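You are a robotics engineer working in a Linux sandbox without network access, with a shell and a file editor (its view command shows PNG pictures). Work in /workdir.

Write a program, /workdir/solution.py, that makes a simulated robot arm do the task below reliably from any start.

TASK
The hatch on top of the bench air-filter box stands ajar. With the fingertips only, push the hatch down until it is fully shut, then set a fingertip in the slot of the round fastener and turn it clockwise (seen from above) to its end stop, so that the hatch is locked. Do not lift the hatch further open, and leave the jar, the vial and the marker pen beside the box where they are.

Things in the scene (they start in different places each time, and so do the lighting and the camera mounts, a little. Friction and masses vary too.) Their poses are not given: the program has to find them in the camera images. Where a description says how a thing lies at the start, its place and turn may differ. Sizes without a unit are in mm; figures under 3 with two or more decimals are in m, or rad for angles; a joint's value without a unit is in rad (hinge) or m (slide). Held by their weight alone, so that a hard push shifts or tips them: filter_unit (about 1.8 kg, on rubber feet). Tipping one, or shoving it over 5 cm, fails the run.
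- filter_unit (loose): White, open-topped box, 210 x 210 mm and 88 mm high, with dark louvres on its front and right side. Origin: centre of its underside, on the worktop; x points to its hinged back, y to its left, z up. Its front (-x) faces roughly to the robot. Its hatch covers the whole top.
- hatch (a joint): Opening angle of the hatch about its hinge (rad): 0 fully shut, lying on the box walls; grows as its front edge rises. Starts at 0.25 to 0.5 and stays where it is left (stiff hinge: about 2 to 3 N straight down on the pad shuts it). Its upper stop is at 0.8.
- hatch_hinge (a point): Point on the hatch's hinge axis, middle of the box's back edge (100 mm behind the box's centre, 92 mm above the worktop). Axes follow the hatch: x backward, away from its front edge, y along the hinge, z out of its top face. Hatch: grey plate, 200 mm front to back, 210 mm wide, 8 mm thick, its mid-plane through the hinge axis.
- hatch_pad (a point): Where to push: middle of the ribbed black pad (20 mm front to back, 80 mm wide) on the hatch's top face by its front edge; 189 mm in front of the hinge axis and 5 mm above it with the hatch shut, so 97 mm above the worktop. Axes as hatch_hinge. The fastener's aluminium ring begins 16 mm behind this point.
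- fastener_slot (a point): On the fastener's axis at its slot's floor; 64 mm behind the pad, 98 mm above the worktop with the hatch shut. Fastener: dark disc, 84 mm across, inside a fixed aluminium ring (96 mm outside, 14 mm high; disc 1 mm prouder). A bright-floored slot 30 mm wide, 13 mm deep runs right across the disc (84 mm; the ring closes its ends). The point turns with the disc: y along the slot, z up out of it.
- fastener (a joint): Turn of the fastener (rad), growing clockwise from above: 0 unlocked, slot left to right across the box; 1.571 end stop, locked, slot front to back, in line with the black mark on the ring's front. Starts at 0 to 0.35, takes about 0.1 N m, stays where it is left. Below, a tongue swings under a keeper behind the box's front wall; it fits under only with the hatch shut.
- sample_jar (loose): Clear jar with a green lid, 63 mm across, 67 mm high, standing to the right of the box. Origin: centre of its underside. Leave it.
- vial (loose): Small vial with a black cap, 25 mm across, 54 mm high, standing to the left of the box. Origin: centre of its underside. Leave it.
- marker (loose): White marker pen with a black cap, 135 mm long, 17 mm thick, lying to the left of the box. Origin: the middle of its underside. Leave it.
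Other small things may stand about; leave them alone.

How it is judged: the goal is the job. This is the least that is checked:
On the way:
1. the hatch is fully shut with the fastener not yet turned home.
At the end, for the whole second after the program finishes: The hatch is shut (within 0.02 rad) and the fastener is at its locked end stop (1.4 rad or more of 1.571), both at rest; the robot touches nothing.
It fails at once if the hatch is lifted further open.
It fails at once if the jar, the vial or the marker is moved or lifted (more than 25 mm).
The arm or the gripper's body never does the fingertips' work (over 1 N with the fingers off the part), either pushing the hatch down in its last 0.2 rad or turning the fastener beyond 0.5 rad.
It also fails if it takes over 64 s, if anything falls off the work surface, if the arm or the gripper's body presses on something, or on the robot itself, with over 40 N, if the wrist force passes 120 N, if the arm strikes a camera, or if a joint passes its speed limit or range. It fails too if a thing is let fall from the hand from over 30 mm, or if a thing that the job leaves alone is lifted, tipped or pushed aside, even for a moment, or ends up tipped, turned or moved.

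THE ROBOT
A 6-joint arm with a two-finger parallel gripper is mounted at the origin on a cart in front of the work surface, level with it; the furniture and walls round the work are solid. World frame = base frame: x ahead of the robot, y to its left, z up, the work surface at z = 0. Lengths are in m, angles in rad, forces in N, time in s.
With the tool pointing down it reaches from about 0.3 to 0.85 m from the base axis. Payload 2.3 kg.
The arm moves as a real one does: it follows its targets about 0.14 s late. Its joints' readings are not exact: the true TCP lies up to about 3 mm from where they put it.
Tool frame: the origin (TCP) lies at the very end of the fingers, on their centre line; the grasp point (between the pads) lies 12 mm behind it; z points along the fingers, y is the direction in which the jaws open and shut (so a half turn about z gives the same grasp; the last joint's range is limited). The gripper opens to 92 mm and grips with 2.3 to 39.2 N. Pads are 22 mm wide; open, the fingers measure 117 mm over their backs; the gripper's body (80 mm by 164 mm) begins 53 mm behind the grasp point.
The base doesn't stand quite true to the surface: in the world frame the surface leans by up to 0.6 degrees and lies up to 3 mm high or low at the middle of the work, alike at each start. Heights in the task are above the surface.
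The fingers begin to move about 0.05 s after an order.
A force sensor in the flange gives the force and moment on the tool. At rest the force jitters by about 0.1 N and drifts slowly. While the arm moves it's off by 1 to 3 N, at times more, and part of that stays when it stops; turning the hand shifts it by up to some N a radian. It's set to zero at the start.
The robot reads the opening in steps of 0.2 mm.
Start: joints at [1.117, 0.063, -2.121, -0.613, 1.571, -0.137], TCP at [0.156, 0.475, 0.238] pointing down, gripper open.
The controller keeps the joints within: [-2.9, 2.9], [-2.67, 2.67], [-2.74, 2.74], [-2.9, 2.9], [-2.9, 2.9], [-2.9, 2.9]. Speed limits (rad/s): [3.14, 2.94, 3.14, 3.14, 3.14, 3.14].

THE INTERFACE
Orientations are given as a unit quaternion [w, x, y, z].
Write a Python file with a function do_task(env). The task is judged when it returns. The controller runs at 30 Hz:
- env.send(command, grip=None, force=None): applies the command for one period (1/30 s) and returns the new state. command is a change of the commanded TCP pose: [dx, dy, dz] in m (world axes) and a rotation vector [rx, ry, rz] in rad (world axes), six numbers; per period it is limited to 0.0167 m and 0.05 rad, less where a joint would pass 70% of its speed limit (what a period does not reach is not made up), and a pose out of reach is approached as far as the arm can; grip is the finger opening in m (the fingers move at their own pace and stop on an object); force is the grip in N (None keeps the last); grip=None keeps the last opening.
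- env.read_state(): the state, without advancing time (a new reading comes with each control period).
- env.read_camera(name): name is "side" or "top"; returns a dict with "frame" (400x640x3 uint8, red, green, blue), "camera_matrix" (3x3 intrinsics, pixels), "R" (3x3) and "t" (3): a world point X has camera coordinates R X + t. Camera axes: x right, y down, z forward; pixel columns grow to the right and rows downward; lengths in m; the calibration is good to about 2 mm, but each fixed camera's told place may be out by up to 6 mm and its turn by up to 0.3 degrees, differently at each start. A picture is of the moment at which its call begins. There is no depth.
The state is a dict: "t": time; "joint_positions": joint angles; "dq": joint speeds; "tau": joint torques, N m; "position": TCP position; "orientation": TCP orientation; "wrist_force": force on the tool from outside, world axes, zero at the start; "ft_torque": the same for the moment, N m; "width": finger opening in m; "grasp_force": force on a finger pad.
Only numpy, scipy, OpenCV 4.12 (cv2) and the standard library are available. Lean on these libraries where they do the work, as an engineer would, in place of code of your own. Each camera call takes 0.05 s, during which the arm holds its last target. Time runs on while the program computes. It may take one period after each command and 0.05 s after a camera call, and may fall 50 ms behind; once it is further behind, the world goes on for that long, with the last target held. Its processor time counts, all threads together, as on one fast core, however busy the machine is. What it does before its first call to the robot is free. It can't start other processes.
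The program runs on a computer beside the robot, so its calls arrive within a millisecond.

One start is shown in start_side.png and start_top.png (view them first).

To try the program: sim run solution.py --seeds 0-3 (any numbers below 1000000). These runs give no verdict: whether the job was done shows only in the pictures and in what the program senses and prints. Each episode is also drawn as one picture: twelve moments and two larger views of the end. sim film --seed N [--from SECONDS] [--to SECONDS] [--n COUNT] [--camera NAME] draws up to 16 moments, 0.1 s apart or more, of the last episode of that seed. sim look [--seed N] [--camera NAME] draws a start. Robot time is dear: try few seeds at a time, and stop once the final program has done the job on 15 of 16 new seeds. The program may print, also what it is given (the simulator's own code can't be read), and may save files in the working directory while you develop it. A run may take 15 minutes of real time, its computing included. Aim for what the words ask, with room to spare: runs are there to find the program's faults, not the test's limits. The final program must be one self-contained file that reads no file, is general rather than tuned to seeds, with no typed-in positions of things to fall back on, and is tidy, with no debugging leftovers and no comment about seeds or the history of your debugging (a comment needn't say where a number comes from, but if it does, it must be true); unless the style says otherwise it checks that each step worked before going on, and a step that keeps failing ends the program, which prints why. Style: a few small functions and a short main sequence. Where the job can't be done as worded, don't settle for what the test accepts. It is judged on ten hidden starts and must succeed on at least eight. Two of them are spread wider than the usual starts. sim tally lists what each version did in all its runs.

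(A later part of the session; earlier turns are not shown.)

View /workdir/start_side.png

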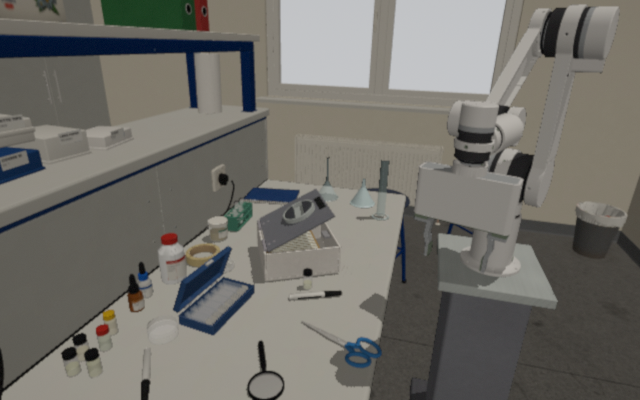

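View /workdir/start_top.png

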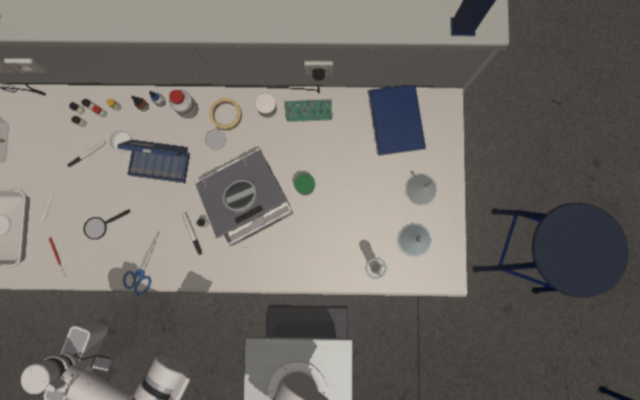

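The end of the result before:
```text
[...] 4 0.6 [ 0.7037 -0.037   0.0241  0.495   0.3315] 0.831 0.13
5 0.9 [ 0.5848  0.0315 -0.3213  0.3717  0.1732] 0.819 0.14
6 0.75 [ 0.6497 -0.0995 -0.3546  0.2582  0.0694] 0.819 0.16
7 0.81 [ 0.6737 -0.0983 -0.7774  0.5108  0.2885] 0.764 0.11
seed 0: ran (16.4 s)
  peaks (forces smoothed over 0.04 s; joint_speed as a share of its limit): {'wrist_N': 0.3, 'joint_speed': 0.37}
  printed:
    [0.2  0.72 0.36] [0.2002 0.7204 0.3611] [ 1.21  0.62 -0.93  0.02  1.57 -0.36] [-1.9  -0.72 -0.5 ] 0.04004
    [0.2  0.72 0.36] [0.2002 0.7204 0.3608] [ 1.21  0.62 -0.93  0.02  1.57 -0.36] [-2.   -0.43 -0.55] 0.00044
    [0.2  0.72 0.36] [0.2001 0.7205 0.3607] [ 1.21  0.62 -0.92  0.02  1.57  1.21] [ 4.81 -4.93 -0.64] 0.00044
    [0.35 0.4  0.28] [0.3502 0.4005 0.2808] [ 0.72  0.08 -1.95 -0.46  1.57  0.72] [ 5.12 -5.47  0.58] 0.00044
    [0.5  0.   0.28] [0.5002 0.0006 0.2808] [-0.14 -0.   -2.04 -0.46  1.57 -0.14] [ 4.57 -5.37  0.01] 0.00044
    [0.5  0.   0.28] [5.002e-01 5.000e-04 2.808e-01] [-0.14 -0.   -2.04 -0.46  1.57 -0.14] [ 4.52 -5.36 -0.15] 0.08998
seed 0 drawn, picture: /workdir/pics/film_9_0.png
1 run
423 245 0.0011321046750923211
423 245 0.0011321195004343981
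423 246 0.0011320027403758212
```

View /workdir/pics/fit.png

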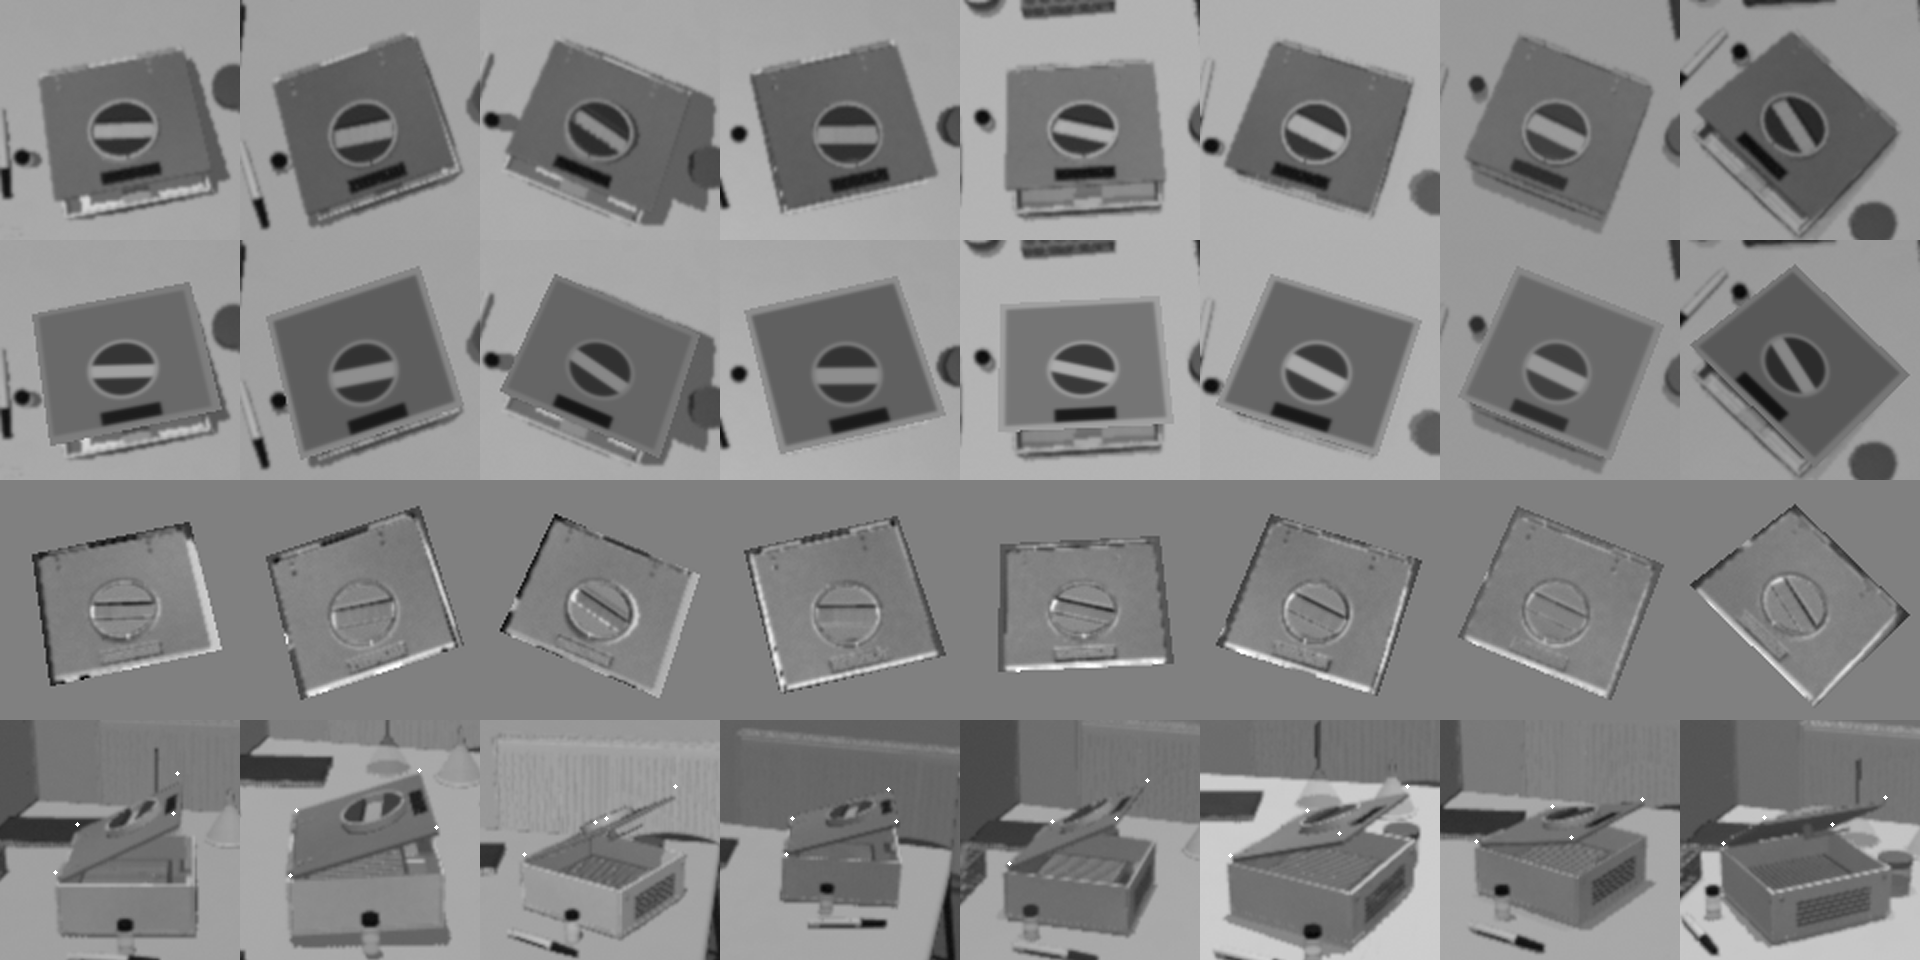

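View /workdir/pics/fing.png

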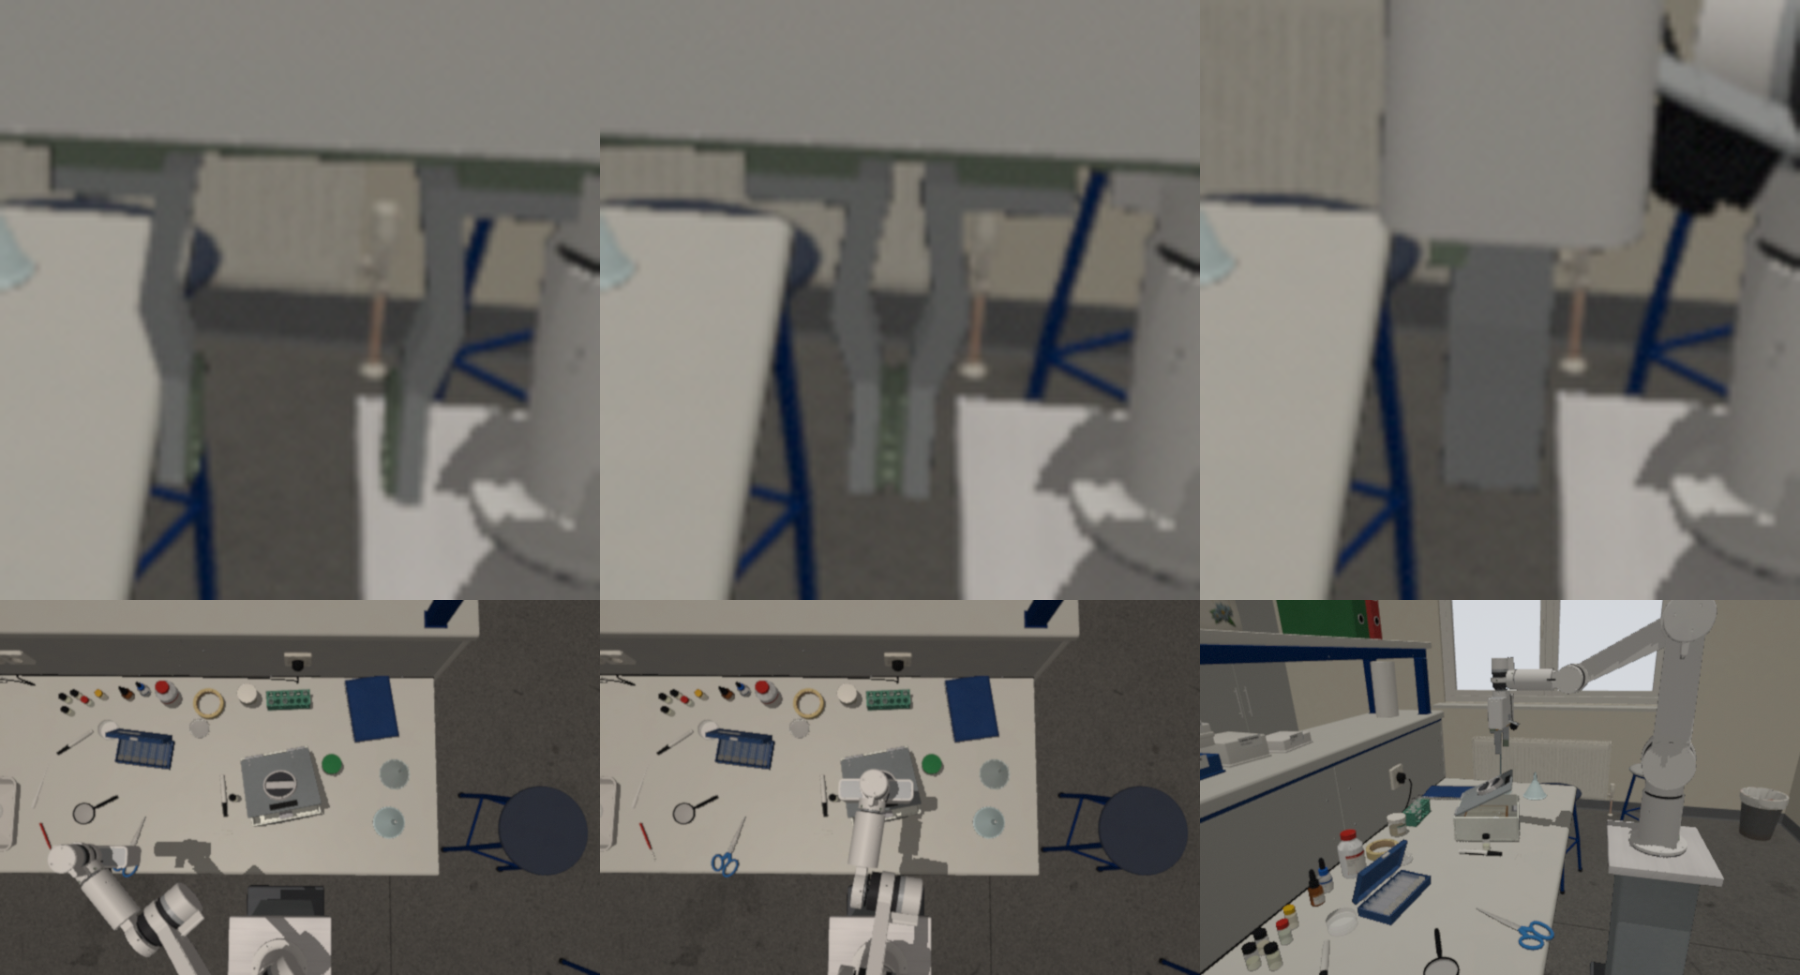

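```bash
cd /workdir; cat > solution.py <<'E'
"""Shut the filter box's hatch and lock its quarter-turn fastener with the fingertips.

The top camera finds the hatch. Its error is larger than the fingers' play in the
slot, so the fastener's axis is then found by touch. Units: m, rad, N, s.
"""
from collections import namedtuple

import cv2
import numpy as np
from scipy.optimize import least_squares
from scipy.spatial.transform import Rotation
from scipy.special import expit

# The hatch, in the frame of its hinge.
HINGE_HEIGHT = 0.092
PLATE_LENGTH, PLATE_WIDTH, PLATE_TOP = 0.200, 0.210, 0.004
PAD, PAD_LENGTH, PAD_WIDTH = np.array([-0.189, 0, 0.005]), 0.020, 0.080
SLOT, SLOT_WIDTH, SLOT_DEPTH = np.array([-0.125, 0, 0.006]), 0.030, 0.013
DISC_RADIUS, RING_RADIUS = 0.042, 0.048
LOCKED = np.pi / 2

# The robot.
RATE = 30
FINGER_WIDTH, FINGER_THICKNESS = 0.022, 0.009
TRAVEL_HEIGHT = 0.26
UP = np.array([0.0, 0.0, 1.0])

Box = namedtuple("Box", "x y yaw hatch fastener")  # x, y: the middle of the hinge


class StepFailed(Exception):
    pass


def require(condition, reason):
    if not condition:
        raise StepFailed(reason)


def heading(yaw):
    return np.array([np.cos(yaw), np.sin(yaw), 0.0])


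def hatch_axes(box):
    return Rotation.from_euler("ZY", [box.yaw, box.hatch]).as_matrix()


def on_hatch(box, points):
    """World coordinates of points given in the hinge's frame."""
    return np.asarray(points) @ hatch_axes(box).T + [box.x, box.y, HINGE_HEIGHT]


# ---------------------------------------------------------------- seeing

def project(cam, points):
    p = (points @ cam["R"].T + cam["t"]) @ cam["camera_matrix"].T
    return (p[..., :2] / p[..., 2:]).astype(np.float32)


def draw_hatch(box, eye, rays, blur):
    """How much each ray sees of: background, plate, pad, ring, disc, slot."""
    axes = hatch_axes(box)
    eye, rays = (eye - on_hatch(box, [0, 0, 0])) @ axes, rays @ axes

    def hits_around(centre):
        return (eye + rays * (centre[2] - eye[2]) / rays[:, 2:] - centre).T[:2]

    def within(offset, limit):
        return expit((limit - np.abs(offset)) / blur)

    x, y = hits_around([-PLATE_LENGTH / 2, 0, PLATE_TOP])
    plate = within(x, PLATE_LENGTH / 2) * within(y, PLATE_WIDTH / 2)
    x, y = hits_around(PAD)
    pad = within(x, PAD_LENGTH / 2) * within(y, PAD_WIDTH / 2)
    x, y = hits_around(SLOT + SLOT_DEPTH * UP)
    ring, disc = within(np.hypot(x, y), RING_RADIUS), within(np.hypot(x, y), DISC_RADIUS)
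    slot = disc * within(x * np.cos(box.fastener) - y * np.sin(box.fastener), SLOT_WIDTH / 2)
    return np.column_stack([1 - plate, plate - pad - ring, pad, ring - disc, disc - slot, slot])


def search_box(cam, grey, eye):
    """Rough pose: match drawings of the ajar hatch against a plan view of the bench."""
    cell, half, height, hinge_offset = 0.004, 21, 0.14, 0.105
    shades = [1, 0.55, 0.1, 0.9, 0.25, 1]

    def grid(xs, ys):
        return np.stack(np.broadcast_arrays(xs[:, None], ys, height), axis=-1)

    bench = grid(np.arange(0.15, 0.95, cell), np.arange(-0.7, 0.7, cell))
    plan = cv2.remap(grey, project(cam, bench), None, cv2.INTER_LINEAR)
    span = np.arange(-half, half + 1) * cell
    rays = grid(span, span).reshape(-1, 3) - eye * UP
    matches = []
    for yaw in np.radians(np.arange(-105, 106, 7.5)):
        box = Box(*hinge_offset * heading(yaw)[:2], yaw, hatch=0.45, fastener=0.17)
        drawing = (draw_hatch(box, eye * UP, rays, cell / 2) @ shades).reshape(span.size, -1)
        scores = cv2.matchTemplate(plan, drawing.astype(np.float32), cv2.TM_CCOEFF_NORMED)
        _, score, _, (col, row) = cv2.minMaxLoc(scores)
        x, y, _ = bench[row + half, col + half]
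        matches.append((score, box._replace(x=box.x + x, y=box.y + y)))
    return max(matches)[1]


def fit_box(cam, grey, eye, box, blur):
    """Refine the pose until the drawing matches the picture; also return how well it does."""
    margin = 0.008
    corners = [[x, side * (PLATE_WIDTH / 2 + margin), PLATE_TOP]
               for x in (margin, -PLATE_LENGTH - margin) for side in (-1, 1)]
    outline = cv2.convexHull(project(cam, on_hatch(box, corners)).round().astype(np.int32))
    v, u = np.nonzero(cv2.fillConvexPoly(np.zeros(grey.shape, np.uint8), outline, 1))
    rays = np.column_stack([u, v, np.ones_like(u)]) @ np.linalg.inv(cam["camera_matrix"]).T @ cam["R"]
    seen = grey[v, u]

    def misfit(pose):
        layers = draw_hatch(Box(*pose), eye, rays, blur)
        return layers @ np.linalg.lstsq(layers, seen, rcond=None)[0] - seen

    fit = least_squares(misfit, box, x_scale=[0.001, 0.001, 0.01, 0.02, 0.03],
                        loss="soft_l1", f_scale=8, ftol=1e-4, max_nfev=20)
    box = Box(*fit.x)
    inside = draw_hatch(box, eye, rays, blur)[:, 0] < 0.05
    return box, np.corrcoef(seen[inside], (seen + fit.fun)[inside])[0, 1]


def look(env, last=None):
    """The box as the top camera sees it, sought near its last pose if there is one."""
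    cam = env.read_camera("top")
    grey = cv2.cvtColor(cam["frame"], cv2.COLOR_RGB2GRAY).astype(np.float32)
    view = cam, grey, -cam["R"].T @ cam["t"]
    if last is None:
        guesses = [search_box(*view)]
    else:
        guesses = [last._replace(hatch=hatch, fastener=turn)
                   for hatch, turn in ((0.3, 0.2), (0, 0.2), (0, 0.9), (0, LOCKED))]
    box, _ = max((fit_box(*view, guess, blur=0.003) for guess in guesses), key=lambda fit: fit[1])
    box, match = fit_box(*view, box, blur=0.0012)
    print(f"seen: hinge at ({box.x:.3f}, {box.y:.3f}), yaw {box.yaw:.2f}, "
          f"hatch {box.hatch:.2f}, fastener {box.fastener:.2f}, match {match:.2f}")
    require(match > 0.75, "the hatch can't be made out in the top picture")
    return box


# ---------------------------------------------------------------- moving

class Arm:
    """Moves the tool, pointing down, by position and yaw."""

    def __init__(self, env):
        self.env = env
        self.state = self.start = env.read_state()
        self.target = self.position.copy()
        self.rotation = Rotation.from_quat(self.state["orientation"], scalar_first=True)
        self.yaw = self.start_yaw = self.rotation.as_euler("ZYX")[0]

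    @property
    def position(self):
        return self.state["position"]

    @property
    def wrench(self):
        return np.r_[self.state["wrist_force"], self.state["ft_torque"]]

    def step(self, target, yaw, grip=None):
        rotation = Rotation.from_euler("ZX", [yaw, np.pi])
        change = np.r_[target - self.target, (rotation * self.rotation.inv()).as_rotvec()]
        self.state = self.env.send(change, grip=grip, force=30)
        self.target, self.yaw, self.rotation = target, yaw, rotation

    def rest(self, seconds=0.4):
        """Hold still; return the mean wrench over the second half of the wait."""
        readings = []
        for _ in range(round(seconds * RATE)):
            self.step(self.target, self.yaw)
            readings.append(self.wrench)
        return np.mean(readings[len(readings) // 2:], axis=0)

    def move(self, target, yaw=None, grip=None):
        """A straight minimum-jerk move."""
        origin, origin_yaw = self.target, self.yaw
        shift, turn = target - origin, 0 if yaw is None else yaw - origin_yaw
        seconds = max(0.3, 2.8 * np.linalg.norm(shift) ** 0.5, abs(turn) / 0.75)
        for u in np.linspace(0, 1, int(seconds * RATE) + 2)[1:]:
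            share = u ** 3 * (10 - 15 * u + 6 * u ** 2)
            self.step(origin + share * shift, origin_yaw + share * turn, grip)

    def push(self, path, direction, force):
        """Follow the path until resisted by the force; return where that was, or None."""
        idle = self.rest()
        for target in path:
            self.step(target, self.yaw)
            if (idle - self.wrench)[:3] @ direction > force:
                return self.position
        return None

    def touch(self, direction, reach, what):
        """Creep up to a light contact, ease off it, and return where it was."""
        path = self.target + np.outer(np.arange(0, reach, 0.008 / RATE), direction)
        contact = self.push(path, direction, force=3)
        require(contact is not None, f"the fingertips didn't meet {what}")
        self.step(self.target - 0.003 * direction, self.yaw)
        return contact


def raised(point):
    return np.array([point[0], point[1], TRAVEL_HEIGHT])


def square_yaw(arm, box):
    """Hand yaw with the jaws along the hinge that leaves the last joint most room to turn."""
    slot, home = on_hatch(box, SLOT), arm.start["position"]
    swing = np.arctan2(slot[1], slot[0]) - np.arctan2(home[1], home[0])
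    mid_range = arm.start_yaw + arm.start["joint_positions"][5] + swing
    return box.yaw + np.pi * round((mid_range - (box.yaw - LOCKED / 2)) / np.pi)


# ---------------------------------------------------------------- the job

def shut_hatch(arm, box):
    """Push the pad down its arc to a firm stop; return where the fingertips stopped."""
    def tips(angle):  # the flat tips bear on the pad's front edge, its highest part
        edge = on_hatch(box._replace(hatch=angle), PAD - [PAD_LENGTH / 2, 0, 0])
        return edge + 0.008 * heading(box.yaw)

    angles = np.r_[np.arange(box.hatch + 0.12, 0.08, -0.2 / RATE), np.arange(0.08, -0.07, -0.04 / RATE)]
    arm.move(raised(tips(angles[0])), square_yaw(arm, box), grip=0.05)  # spread to clear the ring
    arm.move(tips(angles[0]))
    stop = arm.push(map(tips, angles), -UP, force=9)
    require(stop is not None, "the fingertips missed the hatch")
    arm.rest(0.2)
    require(abs(stop[2] - tips(0)[2]) < 0.008, "the hatch didn't stop at its shut height")
    return stop


def enter_slot(arm, box, pad):
    """Feel for the ring, then the slot's floor and ends; finish in the slot, on its axis."""
    across = heading(box.yaw - box.fastener)
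    along = np.cross(UP, across)
    contact_distance = RING_RADIUS + FINGER_WIDTH / 2
    centre = np.r_[on_hatch(box._replace(hatch=0), SLOT)[:2], pad[2] + 0.006]
    over = 0.014 * UP

    arm.move(pad + 0.006 * UP)
    arm.move(centre - (contact_distance + 0.015) * across)
    arm.move(arm.target, square_yaw(arm, box) - box.fastener, grip=0.002)
    ring = arm.touch(across, 0.035, "the fastener's ring")
    centre = centre + ((ring - centre) @ across + contact_distance) * across

    arm.move(arm.target + over)
    arm.move(centre + over, grip=0.032)
    floor = arm.touch(-UP, 0.026, "the slot's floor")
    require(floor[2] < pad[2] + SLOT_DEPTH / 2, "the fingertips landed beside the slot")
    centre = np.r_[centre[:2], floor[2] + 0.003]
    ends = []
    for direction in (along, -along):
        arm.move(centre)
        ends.append(arm.touch(direction, 0.036, "the slot's end"))
    print('DBG span',(ends[0]-ends[1])@along,'floor',floor[2],'pad',pad[2])
    centre = centre + ((np.mean(ends, axis=0) - centre) @ along) * along
    print('DBG err',centre-on_hatch(box._replace(hatch=0), SLOT))
    arm.move(centre)
    arm.move(centre, grip=0.05)


def turn_fastener(arm, box):
    """Turn the hand clockwise until the end stop resists, then free the fingers."""
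    locked_yaw = square_yaw(arm, box) - LOCKED
    idle = arm.rest()
    yaws = np.r_[np.arange(arm.yaw, locked_yaw, -0.6 / RATE), np.arange(locked_yaw, locked_yaw - 0.25, -0.12 / RATE)]
    for yaw in yaws:
        arm.step(arm.target, yaw)
        if (arm.wrench - idle)[5] > 0.35:
            break
    print('DBG stop',arm.yaw-locked_yaw)
    arm.move(arm.target, arm.yaw + 0.1)


def withdraw(arm):
    """Lift straight off the box and swing out of the top camera's view of it."""
    arm.move(raised(arm.target))
    arm.move(raised(arm.start["position"]), arm.start_yaw)
    arm.rest()


def do_task(env):
    arm = Arm(env)
    box = look(env)
    pad = shut_hatch(arm, box)
    enter_slot(arm, box, pad)
    turn_fastener(arm, box)
    withdraw(arm)
    box = look(env, box)
E
cat > tail.txt <<'E'

_do=do_task
def do_task(env):
    import pickle,time
    log=[];cams=[]
    class W:
        def read_state(s): return env.read_state()
        def read_camera(s,n):
            c=env.read_camera(n); cams.append(c); return c
        def send(s,c,grip=None,force=None):
            st=env.send(c,grip=grip,force=force); log.append((np.array(c),st)); return st
    try: _do(W())
    finally:
        cams.append(env.read_camera('side'))
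        n='data/log_%d.pkl'%(abs(cams[0]['t'][0])*1e7); pickle.dump((log,cams),open(n,'wb')); print(n)
E
cat solution.py tail.txt > dev.py; sim run dev.py --seeds 0; python3 -c "import matplotlib; print('mpl')"
```

```text
seed 0: ran (35.19 s, 0.28 s of it while the program computed)
  peaks (forces smoothed over 0.04 s; joint_speed as a share of its limit): {'wrist_N': 26.89, 'joint_speed': 0.39}
  printed:
    seen: hinge at (0.649, 0.020), yaw 0.19, hatch 0.51, fastener 0.20, match 0.93
    DBG span 0.034324772667135454 floor 0.09550209218654335 pad 0.09311855293303731
    DBG err [0.00269607 0.0026044  0.00050209]
    DBG stop -0.16000000000000014
    seen: hinge at (0.652, 0.019), yaw 0.17, hatch 0.03, fastener 1.56, match 0.98
    data/log_548955.pkl
seed 0 drawn, picture: /workdir/pics/film_10_0.png
1 run
Traceback (most recent call last):
  File "<string>", line 1, in <module>
    import matplotlib; print('mpl')
    ^^^^^^^^^^^^^^^^^
ModuleNotFoundError: No module named 'matplotlib'
```

View /workdir/pics/film_10_0.png

```bash
cd /workdir; cat > plot.py <<'E'
import pickle,sys,cv2,numpy as np
from scipy.spatial.transform import Rotation as R
def load(f):
    log,cams=pickle.load(open(f,'rb'))
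    g=lambda k:np.array([s[k] for c,s in log])
    return log,cams,g
def panel(t,Y,lo,hi,name,H=240):
    im=np.full((H,1800,3),255,np.uint8); X=lambda t:(t/T*1790).astype(int); f=lambda y:((hi-y)/(hi-lo)*H).astype(int)
    T=t[-1]
    for s in np.arange(0,T,2): cv2.line(im,(X(s),0),(X(s),H),(225,)*3); cv2.putText(im,'%d'%s,(X(s),H-3),0,.4,(0,0,0))
    for y in np.linspace(lo,hi,7): cv2.line(im,(0,f(y)),(1800,f(y)),(225,)*3); cv2.putText(im,'%.3g'%y,(0,f(y)+10),0,.4,(0,0,0))
    for y,c in zip(Y.T,[(0,0,255),(0,160,0),(255,0,0)]): cv2.polylines(im,[np.c_[X(t),f(y)].astype(np.int32)],False,c)
    cv2.putText(im,name,(60,15),0,.5,(0,0,0)); return im
if __name__=='__main__':
    P=[]
    for f in sys.argv[1:]:
        log,cams,g=load(f); t=g('t')
        P+=[panel(t,g('wrist_force'),-30,30,'F '+f,300),panel(t,g('ft_torque')[:,2:],-.6,.6,'Mz'),panel(t,g('position')[:,2:],.08,.2,'z',150)]
        if len(sys.argv)==2: P+=[panel(t,g('ft_torque')[:,:2],-1.5,1.5,'Mxy')]
    cv2.imwrite('pics/plot.png',np.vstack(P))
E
python3 plot.py data/log_548955.pkl
python3 - <<'E'
from plot import *
np.set_printoptions(suppress=True,precision=2,linewidth=200)
log,cams,g=load('data/log_548955.pkl')
t=g('t');F=g('wrist_force');P=g('position');C=np.cumsum([c[:3] for c,s in log],0)+P[0];M=g('ft_torque')
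d=np.linalg.norm(np.diff(F,axis=0),axis=1); idx=sorted({j for i in np.nonzero(d>2.5)[0] for j in range(i-2,i+4)})
for i in idx: print('%.2f'%t[i],P[i]*1000,(C[i]-P[i])*1000,F[i],M[i])
E
```

View /workdir/pics/plot.png

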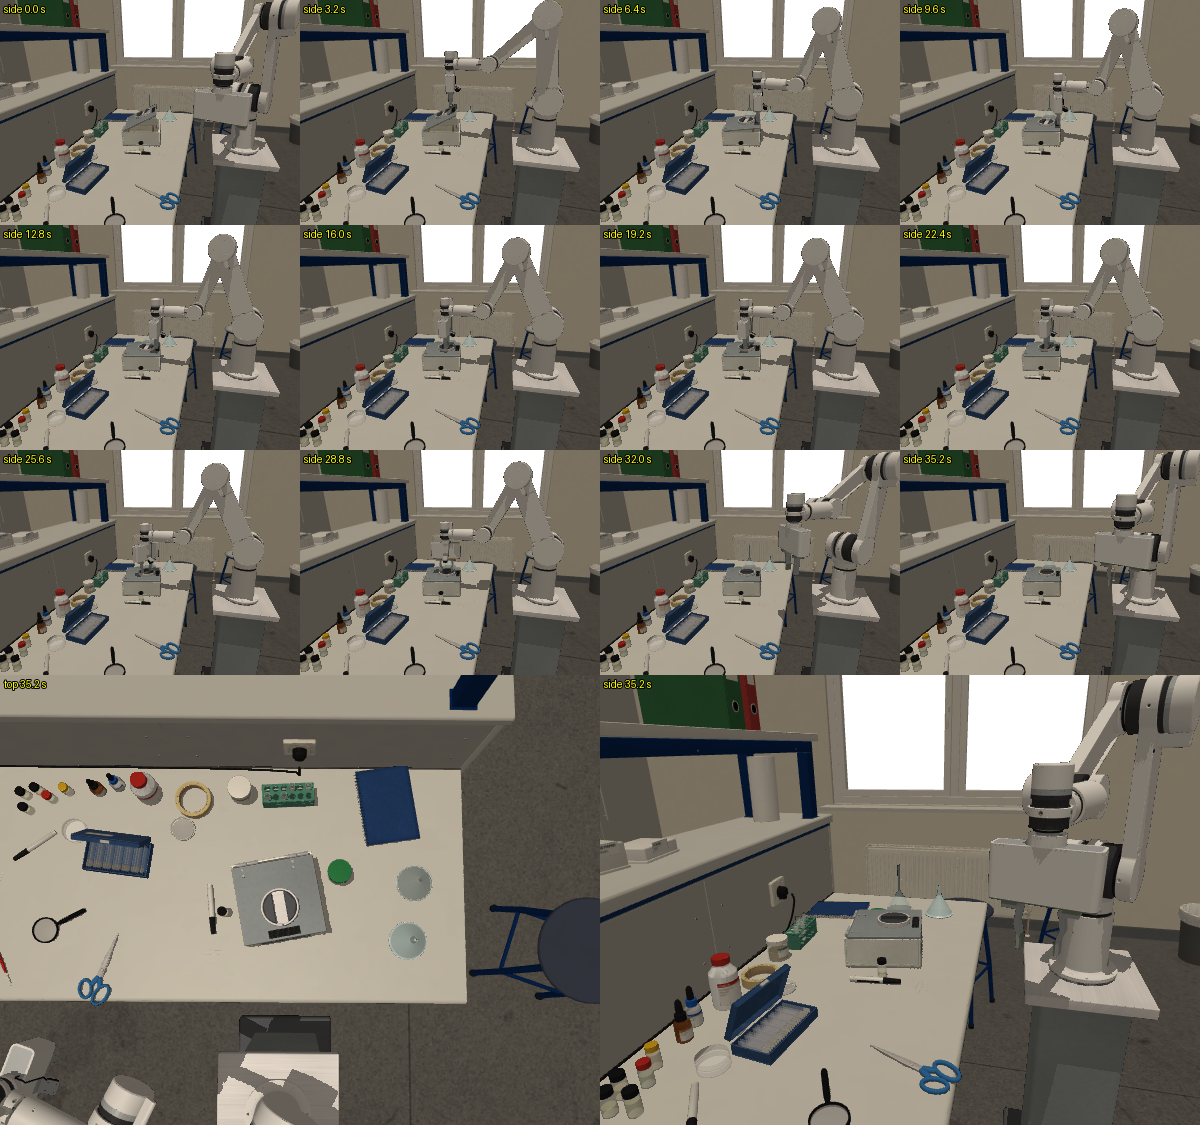

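```text
0.91 [217.73 389.61 242.85] [ 30.   -43.58   0.75] [ 0.14 -0.52 -1.45] [ 0.02  0.   -0.  ]
0.94 [225.19 379.2  243.38] [ 31.37 -45.5    0.8 ] [-0.17 -1.31 -1.16] [ 0.02 -0.02 -0.01]
0.97 [233.03 368.29 243.95] [ 32.63 -47.28   0.81] [-0.95 -0.2  -0.72] [ 0.03 -0.02 -0.01]
1.01 [241.22 356.89 244.56] [ 33.78 -48.9    0.8 ] [ 1.99  0.88 -0.9 ] [ 0.01 -0.03 -0.01]
1.04 [249.73 345.05 245.2 ] [ 34.8  -50.37   0.77] [1.39 1.15 0.78] [ 0.01 -0.01 -0.01]
1.07 [258.55 332.81 245.89] [ 35.7  -51.68   0.71] [0.87 1.75 0.15] [ 0.   -0.03 -0.01]
1.11 [267.62 320.22 246.6 ] [ 36.46 -52.8    0.63] [ 1.85  0.74 -0.64] [-0.   -0.05 -0.01]
1.14 [276.93 307.31 247.33] [ 37.09 -53.75   0.54] [2.1  0.74 0.09] [-0.02 -0.06 -0.01]
1.18 [286.4  294.18 248.09] [ 37.6  -54.55   0.43] [ 2.23 -1.63 -0.13] [-0.01 -0.07 -0.02]
1.21 [295.98 280.88 248.85] [ 38.03 -55.21   0.31] [ 3.51  1.15 -0.75] [-0.03 -0.08 -0.01]
1.24 [305.63 267.49 249.61] [ 38.37 -55.75   0.19] [ 0.89  0.69 -0.24] [-0.02 -0.07 -0.01]
1.27 [315.31 254.03 250.36] [ 38.62 -56.15   0.07] [ 1.43 -0.92  0.04] [-0.04 -0.07 -0.02]
1.31 [324.98 240.54 251.07] [ 38.78 -56.38   0.01] [ 0.12  0.09 -0.59] [-0.03 -0.1  -0.02]
1.34 [334.43 226.93 251.43] [ 39.03 -56.31   0.27] [ 2.   -0.3  -2.31] [-0.06 -0.09 -0.02]
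1.38 [343.78 213.28 251.71] [ 39.23 -55.97   0.6 ] [ 2.74  0.75 -2.04] [-0.06 -0.1  -0.02]
1.41 [353.15 199.69 252.14] [ 39.19 -55.4    0.78] [ 2.75  0.3  -1.16] [-0.05 -0.1  -0.02]
1.44 [362.61 186.2  252.72] [ 38.83 -54.61   0.78] [ 3.48 -3.39 -0.59] [-0.07 -0.12 -0.03]
1.48 [372.09 172.86 253.38] [ 38.19 -53.59   0.68] [ 3.33 -1.31  0.26] [-0.07 -0.11 -0.02]
1.51 [381.41 159.7  253.99] [ 37.39 -52.33   0.62] [ 4.91 -1.33 -0.84] [-0.09 -0.14 -0.02]
1.54 [390.51 146.77 254.5 ] [ 36.49 -50.84   0.64] [ 3.25 -0.68 -0.28] [-0.1  -0.13 -0.03]
1.57 [399.35 134.13 254.9 ] [ 35.51 -49.15   0.75] [ 3.13 -1.68 -0.03] [-0.09 -0.14 -0.03]
1.61 [407.92 121.86 255.23] [ 34.4  -47.28   0.9 ] [ 4.01 -0.47  0.99] [-0.12 -0.15 -0.03]
1.64 [416.31 110.   255.62] [ 33.07 -45.28   0.96] [ 5.11 -2.49  2.46] [-0.11 -0.17 -0.04]
1.68 [424.41  98.6  256.01] [ 31.61 -43.14   1.  ] [ 3.74 -3.75 -0.05] [-0.12 -0.15 -0.03]
1.71 [432.15  87.68 256.37] [ 30.06 -40.87   1.04] [ 5.35 -2.34 -0.4 ] [-0.13 -0.17 -0.04]
1.74 [439.51  77.29 256.7 ] [ 28.45 -38.49   1.08] [ 5.01 -2.49  0.2 ] [-0.13 -0.19 -0.04]
8.71 [460.37 -14.7   93.91] [ 1.4  -2.69 -1.69] [ 4.47 -5.12  1.18] [-0.27 -0.1  -0.06]
8.74 [460.37 -14.7   93.65] [ 1.4  -2.69 -1.69] [ 4.47 -4.82  1.14] [-0.27 -0.11 -0.06]
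8.78 [460.37 -14.7   93.38] [ 1.4  -2.69 -1.69] [ 5.35 -4.78  0.78] [-0.27 -0.11 -0.07]
8.81 [460.44 -14.74  93.23] [ 1.33 -2.65 -1.8 ] [ 0.07 -4.27  7.25] [-0.36  0.7  -0.2 ]
8.84 [460.51 -14.79  93.12] [ 1.26 -2.6  -1.96] [-4.47 -2.88 12.52] [-0.28  1.53 -0.32]
8.88 [460.55 -14.82  93.04] [ 1.22 -2.56 -1.88] [-7.14 -2.36 15.93] [-0.25  2.01 -0.39]
8.91 [460.58 -14.85  92.98] [ 1.19 -2.54 -1.82] [-8.86 -1.87 19.2 ] [-0.22  2.32 -0.45]
8.94 [460.6  -14.87  92.94] [ 1.17 -2.52 -1.77] [-9.92 -1.43 20.88] [-0.21  2.55 -0.47]
8.97 [460.62 -14.88  92.91] [ 1.16 -2.51 -1.75] [-10.72  -1.68  22.01] [-0.2   2.69 -0.49]
9.11 [460.62 -14.89  92.91] [ 1.08 -2.35 -1.29] [-11.37  -1.35  21.89] [-0.2   2.74 -0.5 ]
9.14 [460.62 -14.88  92.91] [ 0.94 -2.08 -0.45] [-11.22  -0.87  22.07] [-0.2   2.74 -0.5 ]
9.18 [460.62 -14.88  92.92] [ 0.75 -1.68  0.77] [-10.89  -1.38  21.24] [-0.18  2.68 -0.49]
9.21 [460.58 -14.86  93.  ] [ 0.56 -1.23  2.14] [-7.65 -2.3  15.38] [-0.12  2.02 -0.38]
9.24 [460.41 -14.79  93.16] [ 0.5  -0.82  3.44] [ 2.17 -3.29  7.06] [-0.17  0.21 -0.1 ]
9.28 [459.97 -14.63  93.38] [ 0.74 -0.58  4.44] [ 4.88 -4.13  1.1 ] [-0.17 -0.2  -0.05]
9.31 [459.4  -14.4   93.78] [ 1.18 -0.53  4.88] [ 4.9  -5.07 -0.25] [-0.17 -0.17 -0.05]
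9.34 [459.   -14.1   94.62] [ 1.52 -0.71  4.43] [ 5.69 -3.99 -0.59] [-0.15 -0.19 -0.05]
12.91 [469.63  -1.58  99.8 ] [ 2.42 -2.69 -0.68] [ 4.73 -5.75 -0.18] [-0.21 -0.17 -0.06]
12.94 [469.9   -1.59  99.8 ] [ 2.42 -2.69 -0.68] [ 4.8  -5.74 -0.09] [-0.21 -0.16 -0.07]
12.97 [470.14  -1.59  99.78] [ 2.44 -2.69 -0.66] [ 4.13 -5.77  0.23] [-0.23  0.01 -0.06]
13.01 [470.28  -1.61  99.69] [ 2.57 -2.67 -0.57] [ 1.66 -5.85  2.48] [-0.17  0.5  -0.05]
13.04 [470.38  -1.62  99.6 ] [-0.53 -2.65 -0.48] [-1.42 -5.43  5.34] [-0.16  0.99 -0.04]
13.07 [470.42  -1.62  99.56] [-0.57 -2.64 -0.32] [-2.34 -5.32  5.76] [-0.13  1.19 -0.03]
13.11 [470.35  -1.61  99.55] [-0.5  -2.65  0.38] [-0.2  -5.33  5.11] [-0.18  0.79 -0.04]
13.14 [470.09  -1.56  99.5 ] [-0.24 -2.7   1.9 ] [ 4.82 -5.88  0.45] [-0.2  -0.09 -0.06]
13.18 [469.8   -1.52  99.63] [ 0.05 -2.75  3.93] [ 4.86 -5.44 -0.27] [-0.2  -0.18 -0.06]
13.21 [469.51  -1.47 100.07] [ 0.34 -2.79  6.05] [ 5.34 -5.92 -0.12] [-0.22 -0.19 -0.06]
16.84 [527.88  -1.92  96.17] [ 1.38 -2.69 -1.71] [ 5.63 -5.25 -0.02] [-0.19 -0.19 -0.06]
16.88 [527.88  -1.92  95.9 ] [ 1.38 -2.7  -1.71] [ 5.44 -5.3   0.29] [-0.2  -0.19 -0.06]
16.91 [527.89  -1.93  95.64] [ 1.38 -2.69 -1.72] [ 5.52 -5.75  1.02] [-0.22 -0.18 -0.07]
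16.94 [527.99  -1.94  95.5 ] [ 1.28 -2.67 -1.85] [ 1.28 -5.38  5.33] [-0.23  0.5  -0.15]
16.98 [528.14  -1.96  95.45] [ 1.12 -2.66  1.2 ] [ 0.42 -4.84  7.74] [-0.19  0.67 -0.15]
17.01 [528.22  -1.95  95.43] [ 1.05 -2.67  1.24] [ 0.82 -5.18  8.47] [-0.26  0.67 -0.14]
17.04 [528.2   -1.92  95.53] [ 1.06 -2.7   1.22] [ 1.62 -5.64  4.85] [-0.22  0.41 -0.13]
17.07 [528.05  -1.89  95.69] [ 1.22 -2.73  1.27] [ 5.52 -5.14  0.62] [-0.19 -0.23 -0.06]
17.11 [527.79  -1.85  95.85] [ 1.48 -2.77  1.39] [ 5.14 -5.29  0.87] [-0.2  -0.19 -0.06]
17.14 [527.61  -1.83  96.15] [ 1.65 -2.79  1.43] [ 5.31 -4.99  0.32] [-0.2  -0.18 -0.06]
20.21 [528.02  15.21  99.41] [ 1.33 -4.61 -0.91] [  4.41 -10.23  -0.19] [-1.14 -0.07  0.  ]
20.24 [528.03  15.09  99.41] [ 1.31 -5.83 -0.91] [ 4.53 -8.64 -0.09] [-0.78 -0.11 -0.03]
20.27 [528.07  15.    99.41] [ 1.27 -7.77 -0.9 ] [ 4.79 -7.68 -0.66] [-0.52 -0.11 -0.04]
20.31 [528.13  14.69  99.42] [ 1.19 -9.99 -0.92] [ 4.99 -4.89 -0.24] [-0.19 -0.18 -0.06]
20.34 [528.16  13.78  99.41] [  1.15 -11.78  -0.91] [ 5.25 -5.84 -0.14] [-0.19 -0.17 -0.06]
20.38 [528.2   12.28  99.42] [  1.09 -12.81  -0.92] [ 5.44 -5.52 -0.24] [-0.18 -0.19 -0.06]
24.64 [528.06   0.72  99.26] [ 1.22 -2.72 -0.76] [ 4.71 -5.74 -0.05] [-0.23 -0.16 -0.06]
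24.68 [528.06   0.72  99.26] [ 1.22 -2.71 -0.76] [ 4.76 -5.86  0.21] [-0.22 -0.16 -0.06]
24.71 [528.06   0.72  99.26] [ 1.21 -2.72 -0.76] [ 4.43 -6.66 -0.4 ] [-0.23 -0.18 -0.07]
24.74 [528.13   0.68  99.31] [ 1.15 -2.67 -0.81] [ 6.79 -8.56 -1.15] [-0.46 -0.7   0.04]
24.77 [528.18   0.69  99.36] [ 1.1  -2.68 -0.86] [ 7.27 -7.42 -1.82] [-0.38 -0.72  0.03]
24.81 [528.19   0.7   99.37] [ 1.09 -2.69 -0.87] [ 7.15 -7.17 -2.24] [-0.33 -0.77  0.02]
28.24 [527.9   -0.12  99.18] [ 1.38 -1.88 -0.68] [  0.19 -16.97   0.81] [-1.24 -0.15  0.57]
28.27 [527.89  -0.11  99.19] [ 1.39 -1.89 -0.68] [  0.38 -17.11   0.38] [-1.27 -0.24  0.36]
28.31 [527.88  -0.06  99.19] [ 1.4  -1.94 -0.69] [  1.   -16.91  -0.1 ] [-1.25 -0.3   0.06]
28.34 [527.89   0.14  99.17] [ 1.39 -2.14 -0.67] [  2.3  -14.78  -0.45] [-0.95 -0.47 -0.06]
28.38 [527.93   0.43  99.17] [ 1.34 -2.43 -0.67] [  1.87 -13.45   0.16] [-0.61 -0.22 -0.09]
28.41 [527.87   0.61  99.09] [ 1.41 -2.61 -0.59] [ -0.22 -13.26   0.17] [-0.47 -0.01 -0.12]
31.14 [410.09 151.46 261.36] [-22.78  27.58  -1.36] [ 3.64 -9.47  0.88] [-0.36 -0.17 -0.1 ]
31.18 [404.1  159.11 261.39] [-23.09  27.97  -1.39] [ 4.62 -8.64 -0.35] [-0.34 -0.19 -0.1 ]
31.21 [398.03 166.86 261.42] [-23.37  28.32  -1.42] [ 5.25 -8.93  0.95] [-0.33 -0.18 -0.1 ]
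31.24 [391.87 174.72 261.45] [-23.61  28.63  -1.45] [ 6.1  -7.01 -0.58] [-0.31 -0.19 -0.09]
31.27 [385.66 182.66 261.48] [-23.83  28.9   -1.48] [ 4.95 -6.26 -1.59] [-0.3  -0.18 -0.09]
31.31 [379.38 190.67 261.5 ] [-24.01  29.12  -1.5 ] [ 6.2  -6.54 -1.56] [-0.29 -0.19 -0.09]
31.34 [373.05 198.75 261.53] [-24.16  29.3   -1.53] [ 4.42 -8.1   0.49] [-0.29 -0.18 -0.08]
31.38 [366.67 206.89 261.56] [-24.27  29.44  -1.56] [ 4.83 -7.77 -1.14] [-0.27 -0.18 -0.08]
31.41 [360.26 215.07 261.58] [-24.35  29.53  -1.58] [ 4.97 -7.85  0.91] [-0.26 -0.19 -0.08]
31.61 [321.46 264.39 261.61] [-23.97  29.22  -1.61] [ 4.98 -5.6   0.92] [-0.2  -0.19 -0.06]
31.64 [314.74 272.36 261.32] [-23.49  29.2   -1.32] [ 4.67 -3.92  0.52] [-0.19 -0.19 -0.06]
31.68 [307.98 280.23 260.95] [-22.91  29.2   -0.95] [ 6.   -4.26 -0.21] [-0.19 -0.19 -0.06]
31.71 [301.3  288.04 260.59] [-22.32  29.16  -0.59] [ 3.13 -3.98 -0.4 ] [-0.16 -0.17 -0.06]
31.74 [294.76 295.82 260.3 ] [-21.79  29.05  -0.3 ] [ 4.36 -2.12  0.64] [-0.15 -0.15 -0.05]
31.77 [288.47 303.65 260.21] [-21.41  28.76  -0.21] [ 5.86 -3.47 -0.03] [-0.15 -0.17 -0.05]
```

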